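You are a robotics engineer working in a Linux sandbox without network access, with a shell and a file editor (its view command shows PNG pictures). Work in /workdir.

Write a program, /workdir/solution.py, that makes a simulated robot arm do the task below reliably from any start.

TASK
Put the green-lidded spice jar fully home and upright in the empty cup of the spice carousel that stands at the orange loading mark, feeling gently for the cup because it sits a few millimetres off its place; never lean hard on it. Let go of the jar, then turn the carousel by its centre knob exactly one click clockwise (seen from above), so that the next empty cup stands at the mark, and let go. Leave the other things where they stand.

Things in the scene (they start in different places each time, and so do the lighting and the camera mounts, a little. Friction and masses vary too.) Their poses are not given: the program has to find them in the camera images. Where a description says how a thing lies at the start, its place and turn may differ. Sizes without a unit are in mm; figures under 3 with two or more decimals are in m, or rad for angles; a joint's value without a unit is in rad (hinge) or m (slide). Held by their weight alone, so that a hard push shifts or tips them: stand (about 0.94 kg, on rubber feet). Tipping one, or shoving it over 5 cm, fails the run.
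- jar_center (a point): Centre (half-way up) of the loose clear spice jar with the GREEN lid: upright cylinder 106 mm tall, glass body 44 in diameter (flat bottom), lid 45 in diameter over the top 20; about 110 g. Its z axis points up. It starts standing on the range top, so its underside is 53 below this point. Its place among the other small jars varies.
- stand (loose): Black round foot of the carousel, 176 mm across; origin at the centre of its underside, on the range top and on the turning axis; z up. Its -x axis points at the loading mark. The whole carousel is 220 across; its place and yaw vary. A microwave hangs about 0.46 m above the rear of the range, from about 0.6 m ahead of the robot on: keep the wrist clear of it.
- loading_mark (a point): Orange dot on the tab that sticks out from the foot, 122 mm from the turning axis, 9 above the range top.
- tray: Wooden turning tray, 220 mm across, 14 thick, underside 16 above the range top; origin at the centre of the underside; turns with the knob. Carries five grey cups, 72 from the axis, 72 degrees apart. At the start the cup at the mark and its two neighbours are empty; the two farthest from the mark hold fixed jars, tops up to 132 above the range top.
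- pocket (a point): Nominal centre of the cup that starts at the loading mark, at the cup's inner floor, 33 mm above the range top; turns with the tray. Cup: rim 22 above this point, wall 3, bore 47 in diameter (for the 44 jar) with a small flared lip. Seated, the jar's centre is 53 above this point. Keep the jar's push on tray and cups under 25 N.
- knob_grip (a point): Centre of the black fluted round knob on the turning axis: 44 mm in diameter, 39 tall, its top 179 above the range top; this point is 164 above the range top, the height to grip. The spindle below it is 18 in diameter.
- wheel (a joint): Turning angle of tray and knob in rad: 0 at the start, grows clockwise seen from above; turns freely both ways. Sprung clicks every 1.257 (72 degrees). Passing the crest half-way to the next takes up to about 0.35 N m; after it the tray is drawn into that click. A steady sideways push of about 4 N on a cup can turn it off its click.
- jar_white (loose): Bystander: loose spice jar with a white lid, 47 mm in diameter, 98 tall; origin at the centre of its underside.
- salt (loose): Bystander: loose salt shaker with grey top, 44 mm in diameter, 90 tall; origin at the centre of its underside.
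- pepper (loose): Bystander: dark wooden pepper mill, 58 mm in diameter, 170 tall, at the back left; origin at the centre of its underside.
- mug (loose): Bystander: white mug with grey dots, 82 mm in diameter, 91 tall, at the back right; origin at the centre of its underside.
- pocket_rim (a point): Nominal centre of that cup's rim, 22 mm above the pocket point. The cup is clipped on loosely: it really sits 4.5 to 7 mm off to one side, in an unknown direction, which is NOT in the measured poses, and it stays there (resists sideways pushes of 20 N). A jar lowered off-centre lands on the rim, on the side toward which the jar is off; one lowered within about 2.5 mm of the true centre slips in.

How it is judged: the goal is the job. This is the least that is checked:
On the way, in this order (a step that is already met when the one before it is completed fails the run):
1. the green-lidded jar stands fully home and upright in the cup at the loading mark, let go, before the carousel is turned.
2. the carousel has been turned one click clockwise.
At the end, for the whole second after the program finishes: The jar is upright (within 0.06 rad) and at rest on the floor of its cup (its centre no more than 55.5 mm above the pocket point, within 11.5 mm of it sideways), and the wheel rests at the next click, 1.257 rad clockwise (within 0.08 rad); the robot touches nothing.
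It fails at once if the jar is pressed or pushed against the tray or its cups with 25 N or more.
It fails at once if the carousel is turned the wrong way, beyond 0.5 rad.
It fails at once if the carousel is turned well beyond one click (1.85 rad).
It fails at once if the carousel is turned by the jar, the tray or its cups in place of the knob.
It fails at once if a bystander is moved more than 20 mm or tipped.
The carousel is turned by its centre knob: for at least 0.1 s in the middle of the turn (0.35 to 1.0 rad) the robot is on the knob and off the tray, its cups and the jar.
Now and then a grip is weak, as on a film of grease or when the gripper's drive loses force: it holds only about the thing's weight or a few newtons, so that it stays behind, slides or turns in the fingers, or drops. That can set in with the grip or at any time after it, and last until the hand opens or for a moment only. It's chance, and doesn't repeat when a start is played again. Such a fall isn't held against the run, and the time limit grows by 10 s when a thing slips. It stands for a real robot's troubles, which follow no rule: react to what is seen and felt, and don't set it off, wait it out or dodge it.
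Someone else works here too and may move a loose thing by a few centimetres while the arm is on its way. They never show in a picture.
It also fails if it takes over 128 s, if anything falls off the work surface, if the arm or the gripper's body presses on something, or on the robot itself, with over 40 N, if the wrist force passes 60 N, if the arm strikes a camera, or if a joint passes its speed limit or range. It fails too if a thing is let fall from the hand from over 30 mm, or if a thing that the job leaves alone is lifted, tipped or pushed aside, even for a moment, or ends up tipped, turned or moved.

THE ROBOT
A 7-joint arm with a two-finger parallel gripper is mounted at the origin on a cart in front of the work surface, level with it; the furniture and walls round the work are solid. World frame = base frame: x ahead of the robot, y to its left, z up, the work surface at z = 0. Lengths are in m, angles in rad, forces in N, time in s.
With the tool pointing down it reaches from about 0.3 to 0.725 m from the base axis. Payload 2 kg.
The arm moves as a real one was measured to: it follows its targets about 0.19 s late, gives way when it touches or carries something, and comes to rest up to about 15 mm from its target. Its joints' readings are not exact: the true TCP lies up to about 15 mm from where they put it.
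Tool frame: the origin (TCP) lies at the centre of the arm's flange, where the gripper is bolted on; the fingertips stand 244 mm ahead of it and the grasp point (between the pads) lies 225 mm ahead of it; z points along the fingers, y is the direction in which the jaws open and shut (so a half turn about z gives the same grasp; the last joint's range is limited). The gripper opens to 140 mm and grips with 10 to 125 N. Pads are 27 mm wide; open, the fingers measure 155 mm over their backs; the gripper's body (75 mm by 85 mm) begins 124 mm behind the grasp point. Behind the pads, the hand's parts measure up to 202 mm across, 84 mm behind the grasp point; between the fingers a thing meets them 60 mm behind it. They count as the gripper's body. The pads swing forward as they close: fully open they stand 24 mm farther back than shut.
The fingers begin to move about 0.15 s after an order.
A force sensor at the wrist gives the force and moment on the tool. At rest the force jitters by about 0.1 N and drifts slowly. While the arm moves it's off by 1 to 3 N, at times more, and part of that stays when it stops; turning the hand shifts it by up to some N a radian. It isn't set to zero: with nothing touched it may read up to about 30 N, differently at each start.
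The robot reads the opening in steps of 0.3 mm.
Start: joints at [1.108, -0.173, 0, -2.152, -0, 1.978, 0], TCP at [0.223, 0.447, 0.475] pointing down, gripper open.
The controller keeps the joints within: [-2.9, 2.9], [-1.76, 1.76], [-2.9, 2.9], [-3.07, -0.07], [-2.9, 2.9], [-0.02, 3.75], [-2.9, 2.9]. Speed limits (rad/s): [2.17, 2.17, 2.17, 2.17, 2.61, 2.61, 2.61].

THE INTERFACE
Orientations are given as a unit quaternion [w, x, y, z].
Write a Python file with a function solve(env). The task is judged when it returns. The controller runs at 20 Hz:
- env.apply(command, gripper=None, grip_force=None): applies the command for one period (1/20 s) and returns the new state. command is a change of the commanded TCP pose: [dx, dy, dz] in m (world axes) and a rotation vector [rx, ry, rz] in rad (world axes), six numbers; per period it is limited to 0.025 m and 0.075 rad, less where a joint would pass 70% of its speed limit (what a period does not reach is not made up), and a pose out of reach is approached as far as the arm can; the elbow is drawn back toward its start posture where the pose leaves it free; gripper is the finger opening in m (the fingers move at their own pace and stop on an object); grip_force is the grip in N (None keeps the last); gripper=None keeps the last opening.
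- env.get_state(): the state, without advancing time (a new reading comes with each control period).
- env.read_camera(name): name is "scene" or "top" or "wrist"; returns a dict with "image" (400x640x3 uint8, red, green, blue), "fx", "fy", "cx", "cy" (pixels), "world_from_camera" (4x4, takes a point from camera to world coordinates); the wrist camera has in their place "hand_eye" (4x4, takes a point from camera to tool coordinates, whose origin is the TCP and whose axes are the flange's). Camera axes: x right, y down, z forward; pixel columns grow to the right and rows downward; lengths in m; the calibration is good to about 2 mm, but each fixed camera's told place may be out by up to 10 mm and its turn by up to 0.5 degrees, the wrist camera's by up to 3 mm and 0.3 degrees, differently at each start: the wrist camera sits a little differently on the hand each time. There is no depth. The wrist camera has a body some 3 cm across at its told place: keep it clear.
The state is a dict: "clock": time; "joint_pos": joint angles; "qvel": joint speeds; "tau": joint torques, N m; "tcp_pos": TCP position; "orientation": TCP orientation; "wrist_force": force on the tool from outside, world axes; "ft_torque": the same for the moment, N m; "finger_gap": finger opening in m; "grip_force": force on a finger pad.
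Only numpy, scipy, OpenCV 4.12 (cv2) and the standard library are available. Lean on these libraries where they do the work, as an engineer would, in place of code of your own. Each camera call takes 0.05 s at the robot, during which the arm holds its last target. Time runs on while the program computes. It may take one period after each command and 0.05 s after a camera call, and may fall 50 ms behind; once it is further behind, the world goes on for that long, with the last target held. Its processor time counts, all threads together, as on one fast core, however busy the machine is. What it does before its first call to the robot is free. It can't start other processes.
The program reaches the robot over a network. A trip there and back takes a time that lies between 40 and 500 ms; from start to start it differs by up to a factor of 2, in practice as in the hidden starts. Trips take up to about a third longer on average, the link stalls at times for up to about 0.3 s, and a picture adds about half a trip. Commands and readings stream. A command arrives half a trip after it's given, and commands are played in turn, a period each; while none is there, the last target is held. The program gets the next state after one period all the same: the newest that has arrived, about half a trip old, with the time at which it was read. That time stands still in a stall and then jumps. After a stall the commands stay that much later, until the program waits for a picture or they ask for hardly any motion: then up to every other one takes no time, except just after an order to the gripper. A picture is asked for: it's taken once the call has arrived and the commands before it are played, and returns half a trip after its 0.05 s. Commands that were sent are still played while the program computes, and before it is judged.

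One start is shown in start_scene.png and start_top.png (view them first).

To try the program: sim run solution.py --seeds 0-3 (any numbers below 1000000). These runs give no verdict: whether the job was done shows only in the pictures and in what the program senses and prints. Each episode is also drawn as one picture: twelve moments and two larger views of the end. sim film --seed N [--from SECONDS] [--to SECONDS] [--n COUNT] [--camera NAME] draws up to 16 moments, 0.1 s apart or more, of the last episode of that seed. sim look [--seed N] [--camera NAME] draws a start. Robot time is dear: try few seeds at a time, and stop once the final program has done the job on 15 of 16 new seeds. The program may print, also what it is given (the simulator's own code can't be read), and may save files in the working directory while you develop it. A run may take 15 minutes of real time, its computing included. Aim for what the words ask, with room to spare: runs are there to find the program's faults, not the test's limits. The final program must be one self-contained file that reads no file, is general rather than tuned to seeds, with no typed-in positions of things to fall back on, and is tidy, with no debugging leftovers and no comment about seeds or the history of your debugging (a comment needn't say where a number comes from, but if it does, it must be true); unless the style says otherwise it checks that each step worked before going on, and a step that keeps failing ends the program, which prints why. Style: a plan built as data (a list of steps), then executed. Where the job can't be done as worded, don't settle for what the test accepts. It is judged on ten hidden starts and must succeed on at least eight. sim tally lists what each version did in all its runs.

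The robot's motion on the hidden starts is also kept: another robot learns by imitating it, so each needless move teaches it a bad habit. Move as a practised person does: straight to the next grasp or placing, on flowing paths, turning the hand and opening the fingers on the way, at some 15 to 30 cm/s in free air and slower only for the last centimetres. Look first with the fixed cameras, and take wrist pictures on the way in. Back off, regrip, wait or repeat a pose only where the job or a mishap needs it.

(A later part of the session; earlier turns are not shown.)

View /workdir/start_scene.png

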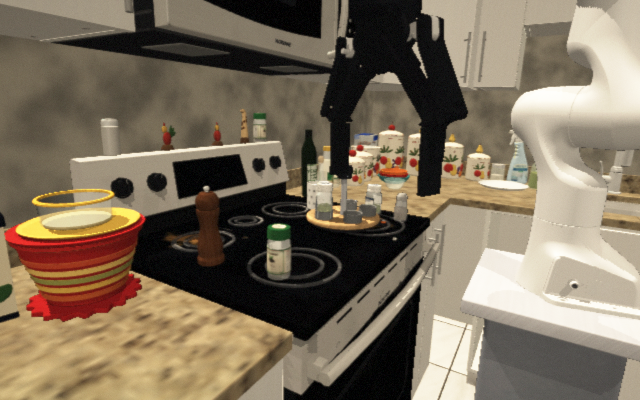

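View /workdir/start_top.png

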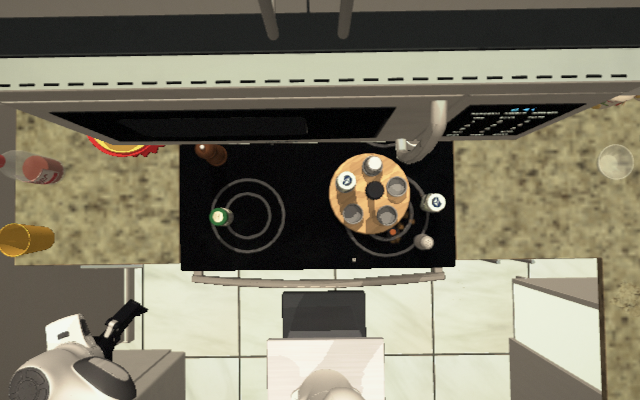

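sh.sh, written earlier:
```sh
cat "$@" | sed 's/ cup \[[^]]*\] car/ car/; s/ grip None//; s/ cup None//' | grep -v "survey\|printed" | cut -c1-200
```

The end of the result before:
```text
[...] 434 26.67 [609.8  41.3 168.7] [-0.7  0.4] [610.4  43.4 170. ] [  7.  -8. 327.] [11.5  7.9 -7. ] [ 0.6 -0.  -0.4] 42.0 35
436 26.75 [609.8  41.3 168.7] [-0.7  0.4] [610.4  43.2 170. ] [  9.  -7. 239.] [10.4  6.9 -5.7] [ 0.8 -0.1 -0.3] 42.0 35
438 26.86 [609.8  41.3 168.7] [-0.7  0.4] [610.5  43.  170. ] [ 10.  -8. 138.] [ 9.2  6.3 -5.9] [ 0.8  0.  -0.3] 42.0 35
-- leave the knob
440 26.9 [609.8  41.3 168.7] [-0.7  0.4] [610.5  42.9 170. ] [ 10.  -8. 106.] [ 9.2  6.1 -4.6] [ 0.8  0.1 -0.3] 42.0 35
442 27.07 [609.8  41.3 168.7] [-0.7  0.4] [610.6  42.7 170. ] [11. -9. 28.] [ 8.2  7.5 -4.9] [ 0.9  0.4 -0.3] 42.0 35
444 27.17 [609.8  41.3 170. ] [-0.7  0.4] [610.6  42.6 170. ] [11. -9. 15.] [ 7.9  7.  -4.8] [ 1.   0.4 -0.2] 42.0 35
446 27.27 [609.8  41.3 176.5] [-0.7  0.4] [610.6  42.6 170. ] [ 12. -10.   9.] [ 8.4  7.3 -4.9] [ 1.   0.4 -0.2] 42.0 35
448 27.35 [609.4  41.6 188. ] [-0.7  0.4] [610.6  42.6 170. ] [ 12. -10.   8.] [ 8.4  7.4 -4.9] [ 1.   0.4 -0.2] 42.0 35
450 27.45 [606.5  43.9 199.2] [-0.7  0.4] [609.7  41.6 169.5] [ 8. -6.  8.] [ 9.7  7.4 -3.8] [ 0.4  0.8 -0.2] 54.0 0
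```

```bash
cd /workdir && cat -n solution.py | sed -n 1,400p
```

```bash
cd /workdir && cat -n solution.py | sed -n 400,900p; cat wrap.txt; cat sh.sh; ls; ls data
```

```text
     1	"""Put the green-lidded jar in the carousel's cup at the mark, then turn the carousel one click.
     2	
     3	The job is the list PLAN at the end of the file. Each step checks its own result; a step that
     4	fails names the step to go on from, and one that keeps failing ends the program.
     5	
     6	A hand pose is [x, y, z, yaw, lean]: the grasp point, the heading of the hand, and how far the
     7	wrist leans back from that heading (which keeps it clear of the microwave).
     8	"""
     9	from collections import Counter, deque, namedtuple
    10	
    11	import cv2
    12	import numpy as np
    13	from scipy.ndimage import gaussian_filter1d, map_coordinates, maximum_filter1d
    14	from scipy.optimize import least_squares
    15	from scipy.spatial.transform import Rotation
    16	
    17	PERIOD = 0.05
    18	UP = np.array([0.0, 0.0, 1.0])
    19	
    20	# The robot
    21	GRASP_POINT = np.array([0.0, 0.0, 0.225])  # in the tool frame
    22	REACH = np.array([[0.20, -0.45, 0.0], [0.63, 0.50, 0.27]])  # corners of the grasp point's space
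    23	ARM_LAG = 0.19
    24	OPEN, SHUT = 0.080, 0.025
    25	GRIP_FORCE = 35.0
    26	FAST, NEAR, CREEP = 0.28, 0.13, 0.025  # m/s: free air, beside things, feeling
    27	TURN_RATE = 1.05
    28	BUMP_FORCE = 12.0
    29	TOUCH_FORCE = 2.5
    30	MAX_LEAD = 0.013  # how far the target may run ahead of the hand when feeling; bounds the push
    31	AIM_BIAS = np.array([-0.0018, 0.0007, 0.0])  # ahead, left, up: measured from contacts in the cup
    32	
    33	# Links as (a, d, alpha), and a spring-and-friction model of how the joints follow their targets
    34	LINKS = [(0, 0.333, 0), (0, 0, -np.pi / 2), (0, 0.316, np.pi / 2), (0.0825, 0, np.pi / 2),
    35	         (-0.0825, 0.384, -np.pi / 2), (0, 0, np.pi / 2), (0.088, 0.107, np.pi / 2)]
    36	JOINT_STIFFNESS = np.diag([40, 30, 50, 25, 35, 25, 10])
    37	FLANGE_STIFFNESS = np.diag([400, 400, 400, 15, 15, 15])
    38	FRICTION = np.array([0.25, 0.50, 0.35, 0.75, 0.68, 0.71, 0.32])  # N m
    39	TORQUE_BIAS = np.array([0.10, -0.60, 0.05, 0.05, 0.03, -0.16, 0.09])  # N m
    40	ELBOW_PULL = 0.04  # per period
    41	
    42	# The things
    43	JAR_RADIUS, JAR_HEIGHT, LID_HEIGHT = 0.0225, 0.106, 0.020
    44	JAR_GRIP = 0.072  # height of the grasp point above the jar's base
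    45	TRAY_RADIUS, TRAY_TOP = 0.110, 0.030
    46	CUP_ORBIT, CUP_FLOOR, CUP_DEPTH = 0.072, 0.033, 0.022
    47	MARK_ORBIT, MARK_HEIGHT = 0.122, 0.009
    48	KNOB_RADIUS, KNOB_TOP, KNOB_GRIP = 0.022, 0.179, 0.167
    49	CLICK = 2 * np.pi / 5
    50	RANGE_TOP = np.array([[0.34, -0.38], [0.72, 0.39]])  # corners of the area that is searched
    51	
    52	
    53	class StepFailed(Exception):
    54	    """A step did not work. `resume` names a step to go on from in place of its usual fallback."""
    55	
    56	    def __init__(self, why, resume=None):
    57	        super().__init__(why)
    58	        self.resume = resume
    59	
    60	
    61	def heading(angle):
    62	    return np.array([np.cos(angle), np.sin(angle), 0.0])
    63	
    64	
    65	def bearing(vector):
    66	    return np.arctan2(vector[1], vector[0])
    67	
    68	
    69	def wrap(angle):
    70	    return (angle + np.pi) % (2 * np.pi) - np.pi
    71	
    72	
    73	def flat(vector):
    74	    """Horizontal length."""
    75	    return np.hypot(vector[0], vector[1])
    76	
    77	
    78	def within(point, corners):
    79	    low, high = corners
    80	    return np.all((point[:len(low)] >= low) & (point[:len(low)] <= high))
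    81	
    82	
    83	# ---------------------------------------------------------------------------------- seeing
    84	
    85	COMPASS = np.array([heading(a) for a in np.linspace(0, 2 * np.pi, 72, endpoint=False)])
    86	
    87	
    88	def lathe(*rings):
    89	    """Points on a round solid, given as (height, radius) rings."""
    90	    return np.concatenate([COMPASS * radius + UP * height for height, radius in rings])
    91	
    92	
    93	LID_SHAPE = lathe((JAR_HEIGHT - LID_HEIGHT, JAR_RADIUS), (JAR_HEIGHT, JAR_RADIUS))
    94	JAR_SHAPE = lathe((0.0, JAR_RADIUS), (JAR_HEIGHT, JAR_RADIUS))
    95	TRAY_SHAPE = lathe((0.016, TRAY_RADIUS), (TRAY_TOP, TRAY_RADIUS))
    96	CUP_SHAPE = lathe((TRAY_TOP - CUP_FLOOR, 0.025), (CUP_DEPTH, 0.027))
    97	KNOB_SHAPE = lathe((KNOB_TOP - 0.037, KNOB_RADIUS), (KNOB_TOP - 0.002, KNOB_RADIUS))
    98	
    99	# centre: on the turning axis, level with the range top; yaw: heading from the mark to the axis
   100	Carousel = namedtuple("Carousel", "centre yaw")
   101	
   102	
   103	class View:
   104	    """A picture and the place of the camera that took it."""
   105	
   106	    def __init__(self, picture, world_from_camera):
   107	        self.image = picture["image"]
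   108	        self.focal = np.array([picture["fx"], picture["fy"]])
   109	        self.middle = np.array([picture["cx"], picture["cy"]])
   110	        self.turn, self.eye = world_from_camera[:3, :3], world_from_camera[:3, 3]
   111	        red, green, blue = cv2.split(self.image.astype(np.float32))
   112	        self.warmth = red - blue  # wood and orange, in light and in shadow
   113	        self.greenness = green - red
   114	        self.hsv = cv2.cvtColor(self.image, cv2.COLOR_RGB2HSV)
   115	
   116	    def project(self, points):
   117	        seen = (points - self.eye) @ self.turn
   118	        return seen[..., :2] / seen[..., 2:] * self.focal + self.middle
   119	
   120	    def at_height(self, pixel, z):
   121	        ray = self.turn @ np.append((pixel - self.middle) / self.focal, 1.0)
   122	        return self.eye + ray * (z - self.eye[2]) / ray[2]
   123	
   124	    def colour(self, low, high):
   125	        return cv2.inRange(self.hsv, low, high) // 255
   126	
   127	    def plan(self, feature, corners, z, step):
   128	        """`feature` resampled on a level grid at height z, and the grid's points."""
   129	        x, y = np.meshgrid(*(np.arange(a, b, step) for a, b in np.transpose(corners)))
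   130	        points = np.dstack([x, y, np.full_like(x, z)])
   131	        pixels = self.project(points).astype(np.float32)
   132	        return cv2.remap(feature.astype(np.float32), pixels, None, cv2.INTER_LINEAR), points
   133	
   134	    def outline(self, points):
   135	        return cv2.convexHull(self.project(points).astype(np.float32))
   136	
   137	
   138	def ring_mean(plan, inner, outer, step):
   139	    """Mean of `plan` over a ring about each of its points."""
   140	    ticks = np.arange(-int(outer / step), int(outer / step) + 1) * step
   141	    radius = np.hypot(*np.meshgrid(ticks, ticks))
   142	    kernel = ((radius >= inner) & (radius <= outer)).astype(np.float32)
   143	    return cv2.filter2D(plan, -1, kernel / kernel.sum(), borderType=cv2.BORDER_CONSTANT)
   144	
   145	
   146	def peak(score, points):
   147	    best = np.unravel_index(score.argmax(), score.shape)
   148	    return points[best], score[best]
   149	
   150	
   151	def fit_outline(view, feature, shape, guess, search, contrast, free=3):
   152	    """Shift `shape` until its outline lies where `feature` falls off outward.
   153	
   154	    The first `free` coordinates of `guess` are fitted; the outline may be `search` pixels off
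   155	    at first. Returns the place and the share of the outline that lies on an edge.
   156	    """
   157	    normals = COMPASS[:, :2]
   158	    place = np.array(guess, float)
   159	
   160	    def support(values):
   161	        pixels = view.project(shape + np.append(values, place[free:]))
   162	        return pixels[(pixels @ normals.T).argmax(axis=0)]
   163	
   164	    def slopes(origins, reach):
   165	        ticks = np.arange(-reach - 2, reach + 2.1, 0.25)
   166	        rays = origins[:, None] + normals[:, None] * ticks[:, None]
   167	        profiles = map_coordinates(feature, [rays[..., 1], rays[..., 0]], order=1, cval=np.nan)
   168	        return np.nan_to_num(-4 * gaussian_filter1d(profiles, 3, order=1))[:, 8:-8], ticks[8:-8]
   169	
   170	    origins = support(place[:free])
   171	    slope, _ = slopes(origins, search)
   172	    votes = maximum_filter1d(np.clip(slope, 0, 2 * contrast), 7)
   173	    shifts = np.mgrid[-search:search + 1, -search:search + 1].reshape(2, -1).T
   174	    shifts = shifts[np.hypot(*shifts.T) <= search]
   175	    bins = np.rint(4 * (shifts @ normals.T + search)).astype(int)
   176	    origins = origins + shifts[votes[np.arange(len(normals)), bins].sum(axis=1).argmax()]
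   177	
   178	    for reach in (4, 2):
   179	        slope, ticks = slopes(origins, reach)
   180	        best = slope.argmax(axis=1)
   181	        found = (slope.max(axis=1) > contrast) & (best > 0) & (best < len(ticks) - 1)
   182	        if found.sum() < 10:
   183	            return place, 0.0
   184	        edges = (origins * normals).sum(axis=1) + ticks[best]
   185	        fit = least_squares(lambda v: (edges - (support(v) * normals).sum(axis=1))[found],
   186	                            place[:free], loss="soft_l1" if reach > 2 else "cauchy",
   187	                            f_scale=0.5, x_scale=1e-3, ftol=1e-3, max_nfev=15)
   188	        if np.linalg.norm(fit.x - guess[:free]) > 0.04:
   189	            return place, 0.0
   190	        place[:free] = fit.x
   191	        origins = support(fit.x)
   192	    return place, np.sum(np.abs(fit.fun) < 1.0) / len(normals)
   193	
   194	
   195	def green_patches(view, near=None, spread=None):
   196	    """Outlines, in pixels, of the largest green patch over the range or near a point.
   197	
   198	    Glare washes the green out, so ever fainter green is admitted.
   199	    """
   200	    red, green, blue = cv2.split(cv2.blur(view.image, (3, 3)).astype(np.int16))
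   201	    for margin in (14, 6, 0):
   202	        mask = ((green > red + margin) & (green > blue + 10)).astype(np.uint8)
   203	        contours, _ = cv2.findContours(mask, cv2.RETR_EXTERNAL, cv2.CHAIN_APPROX_SIMPLE)
   204	        for hull in sorted(map(cv2.convexHull, contours), key=cv2.contourArea, reverse=True):
   205	            if cv2.contourArea(hull) < 60:
   206	                break
   207	            spot = view.at_height(centroid(hull), 0.06 if near is None else near[2])
   208	            if within(spot, RANGE_TOP) if near is None else flat(spot - near) < spread:
   209	                yield hull
   210	                break
   211	
   212	
   213	def centroid(outline):
   214	    moments = cv2.moments(outline)
   215	    return np.array([moments["m10"], moments["m01"]]) / moments["m00"]
   216	
   217	
   218	def see_jar(view, guess, spread, axis=UP):
   219	    """Centre of the jar's base, from the outline of its lid in a wrist picture; or None."""
   220	    lid_offset = axis * (JAR_HEIGHT - LID_HEIGHT / 2)
   221	    shape = Rotation.align_vectors([axis], [UP])[0].apply(LID_SHAPE) - lid_offset
   222	    fits = [(None, 0.5)]
   223	    for patch in green_patches(view, guess + lid_offset, spread):
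   224	        lid = view.at_height(centroid(patch), (guess + lid_offset)[2])
   225	        scale = np.sqrt(cv2.contourArea(view.outline(shape + lid)) / cv2.contourArea(patch))
   226	        for depth in (1.0, scale) if 0.7 < scale < 1.5 else ():
   227	            place, share = fit_outline(view, view.greenness, shape,
   228	                                       view.eye + (lid - view.eye) * depth, 8, 2.0)
   229	            if share > 0.85:
   230	                return place - lid_offset
   231	            fits.append((place - lid_offset, share))
   232	    return max(fits, key=lambda fit: fit[1])[0]
   233	
   234	
   235	def see_carousel(view, known=None):
   236	    """The carousel: anywhere on the range, or measured closely near where it is `known` to be."""
   237	    step = 0.003
   238	    if known is None:
   239	        floor, corners = 0.0, RANGE_TOP
   240	    else:
   241	        floor, corners = known.centre[2], known.centre[:2] + np.array([[-0.19], [0.19]])
   242	    wood, points = view.plan(np.clip(view.warmth / 60, 0, 1), corners, floor + TRAY_TOP, step)
   243	    score = ring_mean(wood, 0.097, 0.108, step) - ring_mean(wood, 0.113, 0.124, step)
   244	    if known is not None:
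   245	        score[np.linalg.norm(points[..., :2] - known.centre[:2], axis=2) > 0.07] = 0
   246	    centre, strength = peak(score, points)
   247	    centre, share = fit_outline(view, view.warmth, TRAY_SHAPE, centre - UP * TRAY_TOP, 8, 6.0,
   248	                                free=2 if known is None else 3)
   249	    if strength < 0.15 or share < 0.3:
   250	        return None
   251	
   252	    step = 0.0015
   253	    orange, points = view.plan(view.warmth, centre[:2] + np.array([[-0.145], [0.145]]),
   254	                               centre[2] + MARK_HEIGHT, step)
   255	    score = ring_mean(orange, 0.0, 0.007, step) - ring_mean(orange, 0.011, 0.015, step)
   256	    spokes = centre - points
   257	    score[np.abs(np.hypot(spokes[..., 0], spokes[..., 1]) - MARK_ORBIT) > 0.007] = 0
   258	    if known is not None:
   259	        score[spokes @ heading(known.yaw) < MARK_ORBIT * np.cos(0.45)] = 0
   260	    mark, strength = peak(score, points)
   261	    if strength > 45:
   262	        return Carousel(centre, bearing(centre - mark))
   263	    return None if known is None else Carousel(centre, known.yaw)
   264	
   265	
   266	def cup_place(carousel, clicks=0):
   267	    """Nominal centre of the floor of the cup that stands so many clicks clockwise of the mark."""
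   268	    return carousel.centre - CUP_ORBIT * heading(carousel.yaw - clicks * CLICK) + UP * CUP_FLOOR
   269	
   270	
   271	def see_cup(view, carousel, hidden_by):
   272	    """True centre of the floor of the cup at the mark, leaving out what a solid hides; or None."""
   273	    hidden = np.zeros(view.warmth.shape, np.uint8)
   274	    cv2.fillConvexPoly(hidden, np.rint(view.outline(hidden_by)).astype(np.int32), 1)
   275	    greyness = np.where(hidden, np.nan, -view.warmth)
   276	    cup, share = fit_outline(view, greyness, CUP_SHAPE, cup_place(carousel), 12, 6.0, free=2)
   277	    return cup if share > 0.25 and flat(cup - cup_place(carousel)) < 0.013 else None
   278	
   279	
   280	def see_knob(view, carousel):
   281	    """The point at which to grip the knob. Where its outline is lost, the tray's axis serves."""
   282	    blue = view.image[..., 2].astype(np.float32)
   283	    middle = view.project(carousel.centre + UP * KNOB_GRIP)
   284	    black = np.median(cv2.getRectSubPix(blue, (15, 15), tuple(middle.tolist())))
   285	    foot, share = fit_outline(view, -np.minimum(blue, black + 50), KNOB_SHAPE, carousel.centre,
   286	                              10, 4.0, free=2)
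   287	    return (foot if share > 0.25 else carousel.centre) + UP * KNOB_GRIP
   288	
   289	
   290	def see_bystanders(view, carousel, jar):
   291	    """The other loose things in the top picture, as (x, y, radius, top)."""
   292	    step = 0.003
   293	    kinds = [(view.colour((0, 0, 110), (180, 70, 255)), 0.024, 0.098),  # white or grey tops
   294	             (view.colour((0, 110, 35), (11, 255, 150)), 0.032, 0.170)]  # dark wood
   295	    things = []
   296	    for mask, radius, top in kinds:
   297	        plan, points = view.plan(mask, RANGE_TOP + [[-0.05], [0.05]], 0.09, step)
   298	        filled = ring_mean(plan, 0.0, 0.020, step) - ring_mean(plan, 0.034, 0.044, step)
   299	        _, _, boxes, spots = cv2.connectedComponentsWithStats((filled > 0.45).astype(np.uint8))
   300	        for column, row in spots[boxes[:, 2:4].max(axis=1) * step < 0.06]:
   301	            place = points[round(row), round(column)]
   302	            if (within(place, RANGE_TOP) and flat(place - jar) > 0.035
   303	                    and flat(place - carousel.centre) > TRAY_RADIUS + 0.01):
   304	                things.append((*place[:2], radius, top))
   305	    return things
   306	
   307	
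   308	# ---------------------------------------------------------------------------------- moving
   309	
   310	def hand_turn(pose):
   311	    return Rotation.from_euler("ZYX", [pose[3], -pose[4], np.pi])
   312	
   313	
   314	def flange(pose):
   315	    turn = hand_turn(pose)
   316	    return pose[:3] - turn.apply(GRASP_POINT), turn
   317	
   318	
   319	def difference(new, old):
   320	    """Shift and rotation vector from one (position, rotation) to another."""
   321	    return np.append(new[0] - old[0], (new[1] * old[1].inv()).as_rotvec())
   322	
   323	
   324	def jacobian(joints):
   325	    """Motion of the flange per motion of the joints."""
   326	    frame, axes, origins = np.eye(4), [], []
   327	    for (a, d, alpha), angle in zip(LINKS, joints):
   328	        c, s, ca, sa = np.cos(angle), np.sin(angle), np.cos(alpha), np.sin(alpha)
   329	        frame = frame @ [[c, -s, 0, a], [s * ca, c * ca, -sa, -d * sa],
   330	                         [s * sa, c * sa, ca, d * ca], [0, 0, 0, 1]]
   331	        axes.append(frame[:3, 2])
   332	        origins.append(frame[:3, 3])
   333	    return np.hstack([np.cross(axes, origins[-1] - np.array(origins)), axes]).T
   334	
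   335	
   336	def lean_for(place, most):
   337	    """Enough lean to keep the wrist in front of the microwave and its handle."""
   338	    return np.clip((place[0] - 0.42) / 0.40, 0.18, most)
   339	
   340	
   341	class FrictionOffset:
   342	    """Leads the target by as much as friction would hold the joints back.
   343	
   344	    Without it the jar's base shifts by over a centimetre whenever a joint changes direction.
   345	    """
   346	
   347	    def __init__(self, joints):
   348	        self.joints = np.array(joints)
   349	        self.speed = np.zeros(7)  # per period, of the joints that trail their targets
   350	        self.direction = np.zeros(7)
   351	        self.torque = np.zeros(7)
   352	
   353	    def apply(self, old, new):
   354	        """The flange target to send for a step from `old` to `new`."""
   355	        jac = jacobian(self.joints)
   356	        inverse = np.linalg.pinv(jac)
   357	        elbow_only = np.eye(7)[2] - inverse @ jac[:, 2]
   358	        step = inverse @ difference(new, old) - ELBOW_PULL * self.joints[2] * elbow_only
   359	        self.joints += step
   360	        self.speed += 0.3 * (step - self.speed)
   361	        self.direction = np.clip(self.direction + self.speed / 0.001, -1, 1)
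   362	        self.torque += 0.4 * (TORQUE_BIAS + FRICTION * self.direction - self.torque)
   363	        lead = jac @ np.linalg.solve(JOINT_STIFFNESS + jac.T @ FLANGE_STIFFNESS @ jac, self.torque)
   364	        return new[0] + lead[:3], Rotation.from_rotvec(lead[3:]) * new[1]
   365	
   366	
   367	def smooth_path(start, legs, blend):
   368	    """One pose per period along straight legs of (pose, speed), blended into one flowing move."""
   369	    knots = np.array([start] + [pose for pose, _ in legs])
   370	    steps = np.diff(knots, axis=0)
   371	    durations = np.maximum(np.linalg.norm(steps[:, :3], axis=1) / [speed for _, speed in legs],
   372	                           np.linalg.norm(steps[:, 3:], axis=1) / TURN_RATE)
   373	    times = np.append(0.0, np.cumsum(durations + 1e-6))
   374	    window = np.hanning(round(blend / PERIOD) + 2)[1:-1]
   375	    ticks = np.arange(2 - len(window), times[-1] / PERIOD + len(window)) * PERIOD
   376	    return np.column_stack([np.convolve(np.interp(ticks, times, column), window / window.sum(),
   377	                                        "valid") for column in knots.T])
   378	
   379	
   380	def clearance(poses, parts, obstacles):
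   381	    """Least gap between upright cylinders (side offset, radius, underside) on the hand and
   382	    upright cylinders (x, y, radius, top) on the range."""
   383	    poses, obstacles = np.atleast_2d(poses), np.array(obstacles)
   384	    sideways = np.column_stack([-np.sin(poses[:, 3]), np.cos(poses[:, 3])])
   385	    gaps = []
   386	    for offset, radius, underside in parts:
   387	        apart = np.linalg.norm((poses[:, :2] + offset * sideways)[:, None] - obstacles[:, :2], axis=2)
   388	        gaps.append(np.maximum(apart - radius - obstacles[:, 2],
   389	                               poses[:, 2:3] + underside - obstacles[:, 3]).min())
   390	    return min(gaps)
   391	
   392	
   393	def finger_parts(gap):
   394	    return [(side * (gap / 2 + out), radius, underside) for side in (-1, 1)
   395	            for out, radius, underside in ((0.003, 0.014, -0.022), (0.020, 0.022, 0.042))]
   396	
   397	
   398	class Arm:
   399	    """Sends hand poses and keeps track of the readings, which arrive late."""
   400
```

```text
   400	
   401	    def __init__(self, env):
   402	        self.env = env
   403	        self.state = env.get_state()
   404	        self.pose = np.array([*self.point(), bearing(self.turn().apply([1, 0, 0])), 0.0])
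   405	        self.target = flange(self.pose)
   406	        self.friction = FrictionOffset(self.state["joint_pos"])
   407	        self.orders = {}
   408	        self.trips = []
   409	        self.sent = [self.pose]  # poses since the last picture
   410	        self.synced = self.state["clock"]
   411	        self.wrenches = deque([self.wrench()], maxlen=5)
   412	
   413	    def turn(self):
   414	        return Rotation.from_quat(self.state["orientation"], scalar_first=True)
   415	
   416	    def point(self):
   417	        return self.state["tcp_pos"] + self.turn().apply(GRASP_POINT)
   418	
   419	    def wrench(self):
   420	        return np.append(self.state["wrist_force"], self.state["ft_torque"])
   421	
   422	    def mean_wrench(self, periods=5):
   423	        return np.mean(list(self.wrenches)[-periods:], axis=0)
   424	
   425	    def slack(self):
   426	        """What must be added to a place to bring the hand there; valid at rest."""
   427	        return self.pose[:3] - self.point()
   428	
   429	    def pending(self):
   430	        """Motion that has been ordered but does not show in the reading yet."""
   431	        shown = (self.state["clock"] - self.synced - np.median(self.trips) - ARM_LAG) / PERIOD
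   432	        about = np.clip(np.arange(-2, 3) + round(shown), 0, len(self.sent) - 1)
   433	        return self.pose[:3] - np.mean([self.sent[i][:3] for i in about], axis=0)
   434	
   435	    def holds(self):
   436	        """Whether the fingers are stopped on something as wide as the jar or the knob."""
   437	        return 0.038 < self.state["finger_gap"] < 0.052
   438	
   439	    def fingers(self, opening):
   440	        """Order an opening; it goes out with the next pose."""
   441	        self.orders = {"gripper": opening, "grip_force": GRIP_FORCE}
   442	
   443	    def send(self, pose):
   444	        target = self.friction.apply(flange(self.pose), flange(pose))
   445	        self.state = self.env.apply(difference(target, self.target), **self.orders)
   446	        self.target = target
   447	        self.pose, self.orders = np.array(pose), {}
   448	        self.sent.append(self.pose)
   449	        if len(self.sent) == 2:
   450	            self.synced = self.state["clock"] - PERIOD
   451	        self.wrenches.append(self.wrench())
   452	
   453	    def hold(self, seconds):
   454	        for _ in range(round(seconds / PERIOD)):
   455	            self.send(self.pose)
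   456	
   457	    def shifted(self, shift):
   458	        return self.pose + np.append(shift, [0.0, 0.0])
   459	
   460	    def move(self, legs, blend=0.5, watch=None, rebound=0.02):
   461	        """Follow the legs. Stops when `watch` raises StepFailed, and rises by `rebound` on a bump."""
   462	        if not all(within(pose, REACH) for pose, _ in legs):
   463	            raise StepFailed("the way leads out of the space that is safe for the hand")
   464	        free = np.median(self.wrenches, axis=0)[:3]
   465	        for pose in smooth_path(self.pose, legs, blend):
   466	            self.send(pose)
   467	            if watch:
   468	                watch()
   469	            if np.linalg.norm(np.median(self.wrenches, axis=0)[:3] - free) > BUMP_FORCE:
   470	                back = np.append(self.point() + UP * rebound, self.pose[3:])
   471	                for retreat in smooth_path(self.pose, [(back, FAST)], 0.15):
   472	                    self.send(retreat)
   473	                self.hold(0.6)
   474	                raise StepFailed("the hand met something on its way")
   475	
   476	    def look(self, camera="wrist", settle=0.2):
   477	        self.hold(settle)
   478	        asked = self.state["clock"]
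   479	        picture = self.env.read_camera(camera)
   480	        self.state = self.env.get_state()
   481	        self.trips.append((self.state["clock"] - asked - PERIOD) / 1.5)
   482	        self.sent = [self.pose]
   483	        self.friction.joints = np.array(self.state["joint_pos"])
   484	        self.wrenches.extend([self.wrench()] * 2)
   485	        if camera != "wrist":
   486	            return View(picture, np.asarray(picture["world_from_camera"]))
   487	        world_from_tool = np.eye(4)
   488	        world_from_tool[:3, :3] = self.turn().as_matrix()
   489	        world_from_tool[:3, 3] = self.state["tcp_pos"]
   490	        return View(picture, world_from_tool @ picture["hand_eye"])
   491	
   492	
   493	# ---------------------------------------------------------------------------------- the job
   494	
   495	class Job:
   496	    """What is known about the scene, and the steps that act on it."""
   497	
   498	    def __init__(self, env):
   499	        self.arm = Arm(env)
   500	        self.carousel = None
   501	        self.bystanders = []
   502	        self.jar = None  # centre of the jar's base, as last known
   503	        self.grip = None  # base and axis of the held jar, in tool axes from the grasp point
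   504	        self.route = []  # poses by which the jar was carried, from where it stood
   505	        self.cup = None  # true centre of the floor of the cup that takes the jar
   506	        self.felt = []  # corrections to the aim, one for each landing on the rim
   507	        self.turned = 0.0  # clockwise angle of the carousel
   508	
   509	    # Geometry
   510	
   511	    def obstacles(self):
   512	        x, y, _ = self.carousel.centre
   513	        fixed_jars = [(*cup_place(self.carousel, clicks)[:2], 0.024, 0.132) for clicks in (-2, 2)]
   514	        return [*self.bystanders, *fixed_jars, (x, y, KNOB_RADIUS, KNOB_TOP),
   515	                (x, y, CUP_ORBIT + 0.028, CUP_FLOOR + CUP_DEPTH)]
   516	
   517	    def knob_yaw(self):
   518	        """Heading to take the knob with: the turn then passes through straight ahead, and no
   519	        finger stands over the jar."""
   520	        return np.clip(self.carousel.yaw + 0.5, 0.25, 0.55)
   521	
   522	    def cup_yaw(self, wanted):
   523	        """The heading nearest to `wanted` that keeps the fingers away from the knob."""
   524	        return np.clip(wanted, self.carousel.yaw - 0.35, self.carousel.yaw + 0.35)
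   525	
   526	    def grasp_yaw(self, wanted):
   527	        """The heading nearest to `wanted` that leaves room for the fingers round the jar."""
   528	        def cost(yaw):
   529	            pose = [*self.jar[:2], JAR_GRIP, yaw, 0.0]
   530	            room = clearance(pose, finger_parts(OPEN), self.obstacles())
   531	            return 0.008 * abs(yaw - wanted) - min(room, 0.02)
   532	        return min([wanted, *np.linspace(-1.0, 1.1, 22)], key=cost)
   533	
   534	    def aim(self):
   535	        """Where the jar's base is to go."""
   536	        bias = Rotation.from_euler("z", self.arm.pose[3]).apply(AIM_BIAS)
   537	        return self.cup + bias + sum(self.felt)
   538	
   539	    def held_jar(self):
   540	        """Base and axis of the held jar, in the world."""
   541	        base, axis = self.arm.turn().apply(self.grip)
   542	        return self.arm.point() + base, axis
   543	
   544	    def between_pads(self):
   545	        """The grasp point as the wrist camera sees it: the held jar showed where the middle is."""
   546	        return self.arm.point() + self.arm.turn().apply([0.0, self.grip[0][1], 0.0])
   547	
   548	    def jar_is_home(self):
   549	        off = self.jar - cup_place(self.carousel, self.turned / CLICK)
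   550	        return flat(off) < 0.014 and abs(off[2]) < CUP_DEPTH / 2
   551	
   552	    # Sensing
   553	
   554	    def mind_the_jar(self):
   555	        if not self.arm.holds():
   556	            raise StepFailed("the jar slipped out of the fingers", "find the jar")
   557	        self.jar = self.held_jar()[0]
   558	
   559	    def sight_held_jar(self, view):
   560	        """Measure anew how the jar sits in the fingers."""
   561	        self.mind_the_jar()
   562	        jar = see_jar(view, self.jar, 0.05, self.held_jar()[1])
   563	        if jar is None:
   564	            raise StepFailed("the jar's lid is not to be seen between the fingers")
   565	        self.jar = jar
   566	        self.grip[0] = self.arm.turn().inv().apply(jar - self.arm.point())
   567	
   568	    def sight_carousel(self, view):
   569	        carousel = see_carousel(view, self.carousel)
   570	        if carousel is None:
   571	            raise StepFailed("the carousel is not to be seen")
   572	        self.carousel = carousel
   573	
   574	    def sight_cup(self, settle):
   575	        """Measure the held jar and the cup in one picture, so that the camera's errors cancel."""
   576	        view = self.arm.look(settle=settle)
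   577	        self.sight_held_jar(view)
   578	        self.sight_carousel(view)
   579	        cup = see_cup(view, self.carousel, JAR_SHAPE + self.jar)
   580	        self.cup = cup_place(self.carousel) if cup is None else cup
   581	
   582	    # Steps
   583	
   584	    def survey(self):
   585	        view = self.arm.look("top", settle=0.0)
   586	        self.carousel = see_carousel(view)
   587	        patch = next(green_patches(view), None)
   588	        if self.carousel is None or patch is None:
   589	            raise StepFailed("the carousel or the jar is not in the top picture")
   590	        self.jar = view.at_height(centroid(patch), JAR_HEIGHT - 0.005) * [1, 1, 0]
   591	        self.bystanders = see_bystanders(view, self.carousel, self.jar)
   592	
   593	    def reach_jar(self):
   594	        """Glide to just above the jar and see where it stands by now."""
   595	        arm = self.arm
   596	        yaw = self.grasp_yaw(self.cup_yaw(self.knob_yaw()))
   597	        hover = np.array([*(self.jar + UP * (JAR_HEIGHT + 0.045)), yaw, lean_for(self.jar, 0.28)])
   598	        way = hover - arm.pose
   599	        glide = hover - way * 0.07 / max(flat(way), 0.07)
   600	        glide[2] = max(hover[2], min(arm.pose[2], KNOB_TOP + 0.045))
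   601	        arm.fingers(OPEN)
   602	        arm.move([(glide, FAST), (hover, 0.8 * FAST)])
   603	        jar = see_jar(arm.look(settle=0.15), self.jar, 0.10)
   604	        if jar is None or abs(jar[2]) > 0.03:
   605	            raise StepFailed("the jar does not stand where it was seen")
   606	
   607	        # Either the jar was moved or the top camera is out by this much: allow for both.
   608	        dx, dy, dz = jar - self.jar
   609	        self.bystanders += [(x + dx, y + dy, *size) for x, y, *size in self.bystanders]
   610	        self.carousel = self.carousel._replace(centre=self.carousel.centre + [dx / 2, dy / 2, dz])
   611	        self.jar = jar
   612	
   613	    def grasp_jar(self):
   614	        arm = self.arm
   615	        grasp = np.array([*(self.jar + UP * JAR_GRIP + arm.slack()),
   616	                          self.grasp_yaw(arm.pose[3]), arm.pose[4]])
   617	        above = grasp + [0, 0, JAR_HEIGHT + 0.030 - JAR_GRIP, 0, 0]
   618	        arm.move([(above, NEAR), (grasp, NEAR)], blend=0.35)
   619	        arm.hold(0.1)
   620	        arm.fingers(SHUT)
   621	        jar = see_jar(arm.look(settle=0.35), self.jar, 0.05)
   622	        if jar is None or not arm.holds() or flat(jar - arm.point()) > 0.009:
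   623	            raise StepFailed("the fingers did not close squarely on the jar")
   624	        self.grip = arm.turn().inv().apply([jar - arm.point(), UP])
   625	        self.route, self.felt = [arm.pose], []
   626	
   627	    def carry_jar(self):
   628	        """Lift the jar and bring it in beside the cup, where the camera sees both."""
   629	        arm, (centre, yaw) = self.arm, self.carousel
   630	        start, floor = arm.pose, centre[2]
   631	        side = 1.0 if (self.jar - centre) @ heading(yaw + np.pi / 2) > 0 else -1.0
   632	
   633	        def round_axis(angle, radius, base_height):
   634	            place = centre - radius * heading(yaw - side * angle) + UP * (base_height + JAR_GRIP)
   635	            return np.array([*place, self.cup_yaw(start[3]), start[4]])
   636	
   637	        routes = []
   638	        for height in (0.098, 0.125, 0.160):
   639	            lifted = np.array([*start[:2], max(floor + height + JAR_GRIP, start[2]), *start[3:]])
   640	            for via in ([], [(1.0, 0.115)], [(1.25, 0.125)], [(1.5, 0.135)],
   641	                        [(1.8, 0.145), (1.1, 0.125)]):
   642	                poses = [lifted, *(round_axis(*point, height) for point in via),
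   643	                         round_axis(0.72, 0.096, min(height, 0.105))]
   644	                routes.append([(pose, 0.9 * FAST) for pose in poses])
   645	        parts = [*finger_parts(2 * JAR_RADIUS), (0.0, JAR_RADIUS, -JAR_GRIP)]
   646	
   647	        def cost(legs):
   648	            path = smooth_path(start, legs, 0.5) - [0, 0, floor, 0, 0]
   649	            under_way = path[np.linalg.norm(path[:, :2] - start[:2], axis=1) > 0.005]
   650	            return len(path) - 3000 * min(clearance(under_way, parts, self.obstacles()), 0.024)
   651	
   652	        legs = min(routes, key=cost)
   653	        self.route[1:] = [pose for pose, _ in legs]
   654	        arm.move(legs, watch=self.mind_the_jar)
   655	
   656	    def aim_jar(self):
   657	        """Bring the jar to just above the cup."""
   658	        arm = self.arm
   659	        self.sight_cup(settle=0.1)
   660	        way = self.aim() + UP * (CUP_DEPTH + 0.012) - self.jar
   661	        over = arm.shifted(way * [0.9, 0.9, 0.6 if way[2] < 0 else 1])
   662	        arm.move([(over, NEAR), (arm.shifted(way), NEAR / 2)], blend=0.3, watch=self.mind_the_jar)
   663	
   664	    def seat_jar(self):
   665	        """Lower the jar until it is felt to stand on the cup's floor."""
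   666	        arm = self.arm
   667	        self.sight_cup(settle=0.2)
   668	        free, slack = arm.mean_wrench(2), arm.slack()
   669	        if self.feel_down(free, slack) and abs(self.jar[2] - self.cup[2]) < 0.006:
   670	            return
   671	        load = arm.mean_wrench() - free
   672	        view = arm.look(settle=0.0)
   673	        self.sight_held_jar(view)
   674	        self.sight_carousel(view)
   675	        if not self.jar_is_home():
   676	            self.lift_off_rim(load, slack)
   677	            raise StepFailed("the jar landed on the rim",
   678	                             "set the jar down" if len(self.felt) >= 4 else None)
   679	
   680	    def feel_down(self, free, slack):
   681	        """Creep down, steering the jar's base over the cup, until something stops it.
   682	
   683	        Returns whether the jar went in freely and was then felt to stop.
   684	        """
   685	        arm = self.arm
   686	        aligned, pressed, hindered = False, 0, False
   687	        for tick in range(round(7.0 / PERIOD)):
   688	            self.mind_the_jar()
   689	            miss = self.aim() - self.jar
   690	            height = -miss[2]
   691	            push = arm.mean_wrench(3)[2] - free[2]
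   692	            pressed = pressed + 1 if push > TOUCH_FORCE else 0
   693	            hindered = hindered or (push > 0.7 * TOUCH_FORCE and 0.008 < height < 0.016)
   694	            if pressed > (1 if height < CUP_DEPTH / 2 else 8):
   695	                return not hindered
   696	            if height < -0.007:
   697	                break
   698	            step = np.zeros(3)
   699	            if height > CUP_DEPTH + 0.001 and not pressed:
   700	                step = np.clip(0.25 * (miss - arm.pending()), -0.002, 0.002)
   701	            aligned = aligned or flat(miss) < 0.002 or tick * PERIOD > 2.0
   702	            lowest = -0.014 if aligned else CUP_DEPTH + 0.005
   703	            lead = arm.point()[2] + slack[2] - arm.pose[2]
   704	            speed = CREEP if height - lead > -0.002 else CREEP / 3
   705	            step[2] = -np.clip(min(height - lowest, MAX_LEAD) - lead, 0.0, speed * PERIOD)
   706	            arm.send(arm.shifted(step))
   707	        return False
   708	
   709	    def lift_off_rim(self, load, slack):
   710	        """Shift the aim away from the side on which the rim was felt, and take the weight off."""
   711	        arm = self.arm
   712	        moment = load[3:] - np.cross(self.jar - arm.state["tcp_pos"], load[:3])
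   713	        contact = np.array([-moment[1], moment[0], 0.0]) / max(load[2], TOUCH_FORCE)
   714	        self.felt.append(-(0.002 + 0.001 * len(self.felt)) * contact
   715	                         / max(flat(contact), JAR_RADIUS))
   716	        clear = arm.point() + slack + (self.aim() - self.jar) * [1, 1, 0] + UP * 0.012
   717	        arm.move([(np.append(clear, arm.pose[3:]), NEAR / 2)], blend=0.25, watch=self.mind_the_jar)
   718	
   719	    def reach_knob(self):
   720	        """Let go, and swing up from the jar until the open fingers stand round the knob."""
   721	        arm, centre = self.arm, self.carousel.centre
   722	        knob = centre + UP * KNOB_GRIP + arm.point() - self.between_pads()
   723	        start, end = arm.pose, np.array([*knob, self.knob_yaw(), lean_for(centre, 0.36)])
   724	        risen = np.array([*start[:2], max(start[2], end[2] + 0.012), *start[3:]])
   725	        facing = np.array([*(knob - 0.045 * heading(end[3]) + UP * 0.025), *end[3:]])
   726	        if flat(start - end) < 0.045:
   727	            facing[:3] = risen[:3]
   728	        arm.fingers(OPEN)
   729	        arm.hold(0.2)
   730	        arm.move([(risen, 0.7 * FAST), (facing, 0.7 * FAST), (end + [0, 0, 0.016, 0, 0], NEAR),
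   731	                  (end, NEAR / 2)], blend=0.35)
   732	
   733	    def grip_knob(self):
   734	        """See that the jar stands home, then close softly: a jolt this high up rocks the stand."""
   735	        arm = self.arm
   736	        view = arm.look()
   737	        self.sight_carousel(view)
   738	        jar = see_jar(view, cup_place(self.carousel, self.turned / CLICK), 0.05)
   739	        self.jar = self.jar if jar is None else jar
   740	        if jar is None or not self.jar_is_home():
   741	            raise StepFailed("the jar does not stand in its cup")
   742	        miss = see_knob(view, self.carousel) - self.between_pads()
   743	        if flat(miss) > 0.006:
   744	            arm.move([(arm.shifted(miss), NEAR)], blend=0.25)
   745	            miss = np.zeros(3)
   746	        for opening in np.linspace(0.056, 0.040, 5):
   747	            arm.fingers(opening)
   748	            arm.send(arm.shifted(miss / 5))
   749	        arm.fingers(SHUT)
   750	        for _ in range(round(2.0 / PERIOD)):
   751	            arm.hold(PERIOD)
   752	            if arm.holds() and arm.state["grip_force"] > 0:
   753	                return
   754	        raise StepFailed("the fingers did not close on the knob")
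   755	
   756	    def turn_knob(self):
   757	        arm = self.arm
   758	        turned = np.array([*arm.point(), arm.pose[3] - (CLICK - self.turned), arm.pose[4]])
   759	        arm.move([(turned, NEAR)], rebound=0.0)
   760	        arm.hold(0.2)
   761	
   762	    def leave_knob(self):
   763	        arm = self.arm
   764	        arm.fingers(OPEN)
   765	        arm.hold(0.2)
   766	        arm.move([(arm.shifted(UP * 0.03), NEAR),
   767	                  (arm.shifted(UP * 0.05 - 0.025 * heading(arm.pose[3])), NEAR)], blend=0.35)
   768	
   769	    def check_click(self):
   770	        """The jar tells by how many clicks the tray has turned, the cup at the mark how exactly."""
   771	        view = self.arm.look()
   772	        self.sight_carousel(view)
   773	        centre = self.carousel.centre
   774	        jar = see_jar(view, centre + UP * CUP_FLOOR, 0.12)
   775	        if jar is None:
   776	            raise StepFailed("the jar is not to be seen in the carousel")
   777	        self.jar = jar
   778	        self.turned = wrap(self.carousel.yaw - bearing(centre - jar))
   779	        if abs(self.turned - CLICK) < 0.2:
   780	            cup = see_cup(view, self.carousel, JAR_SHAPE + jar)
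   781	            if cup is None:
   782	                raise StepFailed("no empty cup is to be seen at the mark")
   783	            self.turned = CLICK + wrap(self.carousel.yaw - bearing(centre - cup))
   784	        if abs(self.turned - CLICK) > 0.07:
   785	            raise StepFailed(f"the carousel has turned {self.turned:.2f} rad", "reach for the knob")
   786	        if not self.jar_is_home():
   787	            raise StepFailed("the jar does not stand in its cup")
   788	        print(f"done: the jar is home and the carousel has turned {self.turned:.2f} rad")
   789	
   790	    # Steps for mishaps; each returns the name of the step to go on with
   791	
   792	    def set_jar_down(self):
   793	        """Stand the jar where it came from, to grip it afresh: it may have turned in the fingers."""
   794	        arm = self.arm
   795	        stood, *way = self.route
   796	        rest = stood + [0, 0, arm.point()[2] - self.jar[2] - JAR_GRIP, 0, 0]
   797	        risen = np.array([*arm.pose[:2], way[-1][2], *arm.pose[3:]])
   798	        arm.move([(risen, NEAR), *((pose, 0.9 * FAST) for pose in reversed(way)),
   799	                  (rest + [0, 0, 0.015, 0, 0], NEAR), (rest, CREEP)], watch=self.mind_the_jar)
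   800	        arm.hold(0.3)
   801	        return "find the jar"
   802	
   803	    def find_jar(self):
   804	        """Open the hand, rise and look for the jar."""
   805	        arm = self.arm
   806	        arm.fingers(OPEN)
   807	        arm.hold(0.2)
   808	        risen = np.array([*arm.pose[:2], max(arm.pose[2], KNOB_TOP + 0.035), *arm.pose[3:]])
   809	        over = np.array([min(self.jar[0], 0.53), self.jar[1], KNOB_TOP + 0.035, arm.pose[3],
   810	                         lean_for(self.jar, 0.28)])
   811	        arm.move([(risen, FAST), (over, FAST)], blend=0.35)
   812	        view = arm.look()
   813	        floor = self.carousel.centre[2]
   814	        jar = see_jar(view, np.append(self.jar[:2], floor), 0.3)
   815	        if jar is None:
   816	            raise StepFailed("no standing jar is to be seen")
   817	        self.jar = jar
   818	        if flat(jar - self.carousel.centre) < TRAY_RADIUS:
   819	            self.sight_carousel(view)
   820	            if self.jar_is_home():
   821	                return "reach for the knob"
   822	        elif abs(jar[2] - floor) < 0.015:
   823	            return "grasp the jar" if flat(jar - arm.point()) < 0.05 else "reach for the jar"
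   824	        raise StepFailed("the jar stands neither on the range nor in its cup")
   825	
   826	
   827	# name, action, the step to go on from if it fails, and the failures at which to give up
   828	Step = namedtuple("Step", "name action fallback limit")
   829	
   830	PLAN = [
   831	    Step("survey the range", Job.survey, "survey the range", 3),
   832	    Step("reach for the jar", Job.reach_jar, "find the jar", 4),
   833	    Step("grasp the jar", Job.grasp_jar, "find the jar", 4),
   834	    Step("carry the jar", Job.carry_jar, "carry the jar", 4),
   835	    Step("aim at the cup", Job.aim_jar, "carry the jar", 4),
   836	    Step("seat the jar", Job.seat_jar, "seat the jar", 10),
   837	    Step("reach for the knob", Job.reach_knob, "find the jar", 3),
   838	    Step("grip the knob", Job.grip_knob, "find the jar", 3),
   839	    Step("turn the knob", Job.turn_knob, "leave the knob", 3),
   840	    Step("leave the knob", Job.leave_knob, "check the click", 3),
   841	    Step("check the click", Job.check_click, "check the click", 4),
   842	]
   843	MISHAPS = [
   844	    Step("set the jar down", Job.set_jar_down, "set the jar down", 2),
   845	    Step("find the jar", Job.find_jar, "find the jar", 3),
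   846	]
   847	
   848	
   849	def solve(env):
   850	    job = Job(env)
   851	    steps = {step.name: step for step in PLAN + MISHAPS}
   852	    following = {step.name: after.name for step, after in zip(PLAN, PLAN[1:])}
   853	    failures = Counter()
   854	    name = PLAN[0].name
   855	    while name:
   856	        step = steps[name]
   857	        try:
   858	            name = step.action(job) or following.get(name)
   859	        except StepFailed as failure:
   860	            failures[name] += 1
   861	            print(f"{job.arm.state['clock']:.1f} s, {name}: {failure}")
   862	            if failures[name] >= step.limit:
   863	                print(f"giving up: '{name}' failed {step.limit} times")
   864	                return
   865	            name = failure.resume or step.fallback

# ---- development wrapper
import pickle as _pk, time as _tm, traceback as _tb
_solve=solve
_R={'log':[],'pics':[],'marks':[]}
class _Env:
    def __init__(s,e): s.e=e
    def get_state(s): return s.e.get_state()
    def apply(s,c,**k):
        st=s.e.apply(c,**k); _R['log'].append((np.array(c),k,st)); return st
    def read_camera(s,n):
        d=s.e.read_camera(n); _R['pics'].append((n,len(_R['log']),s.e.get_state(),d)); return d
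def _trace(st):
    def f(job):
        t=job.arm.state['clock']; _R['marks'].append((st.name,len(_R['log']),t)); _R['job']=job
        try: return st.action(job)
        finally:
            r=lambda v: None if v is None else np.round(np.array(v)*1e3,1).tolist()
            print(f"  [{t:.1f}-{job.arm.state['clock']:.1f}] {st.name}: jar",r(job.jar),'cup',r(job.cup),'car',job.carousel and (r(job.carousel.centre),round(float(job.carousel.yaw),2)),'pt',r(job.arm.point()),'grip',None if job.grip is None else r(job.grip[0]))
    return st._replace(action=f)
PLAN=[_trace(s) for s in PLAN]; MISHAPS=[_trace(s) for s in MISHAPS]
_sc=Job.sight_cup
def _sc2(s,settle):
    _sc(s,settle); print('    sight: cup',np.round(s.cup*1e3,1),'jar-cup',np.round((s.jar-s.cup)*1e3,1),'offset',np.round(flat(s.cup-cup_place(s.carousel))*1e3,1))
Job.sight_cup=_sc2
_send=Arm.send
def _send2(s,p):
    _send(s,p); _R.setdefault('poses',[]).append(np.array(p))
Arm.send=_send2
def solve(env):
    try: _solve(_Env(env))
    except Exception: print(_tb.format_exc())
    finally:
        j=_R.pop('job'); print('  trip',np.round(np.median(j.arm.trips),2))
        n=f'data/r_{_tm.time_ns()%10**13}.pkl'; _pk.dump(_R,open(n,'wb')); print('  ',n)
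cat "$@" | sed 's/ cup \[[^]]*\] car/ car/; s/ grip None//; s/ cup None//' | grep -v "survey\|printed" | cut -c1-200
an.py
data
dev.py
devA.py
devB.py
devC.py
devD.py
fake.py
fake2.py
idn.py
idn2.py
idn3.py
idn4.py
injA.txt
injB.txt
injC.txt
injD.txt
model.py
mont.py
old
out1.txt
outA.txt
outB.txt
outC.txt
outD.txt
pics
probe0.py
probe1.py
probe2.py
sh.sh
solution.py
start_scene.png
start_top.png
t1.py
t10.py
t11.py
t12.py
t13.py
t2.py
t3.py
t4.py
t5.py
t6.py
t7.py
t8.py
t9.py
v0.py
v1.py
wrap.txt
p1_1799221157523084510.pkl
p2_1799221553459834525.pkl
r_3881975117251.pkl
r_3883456242208.pkl
r_3920089721298.pkl
r_3932657175338.pkl
start_0.pkl
start_1.pkl
start_10.pkl
start_11.pkl
start_2.pkl
start_3.pkl
start_4.pkl
start_5.pkl
start_6.pkl
start_7.pkl
start_8.pkl
start_9.pkl
```

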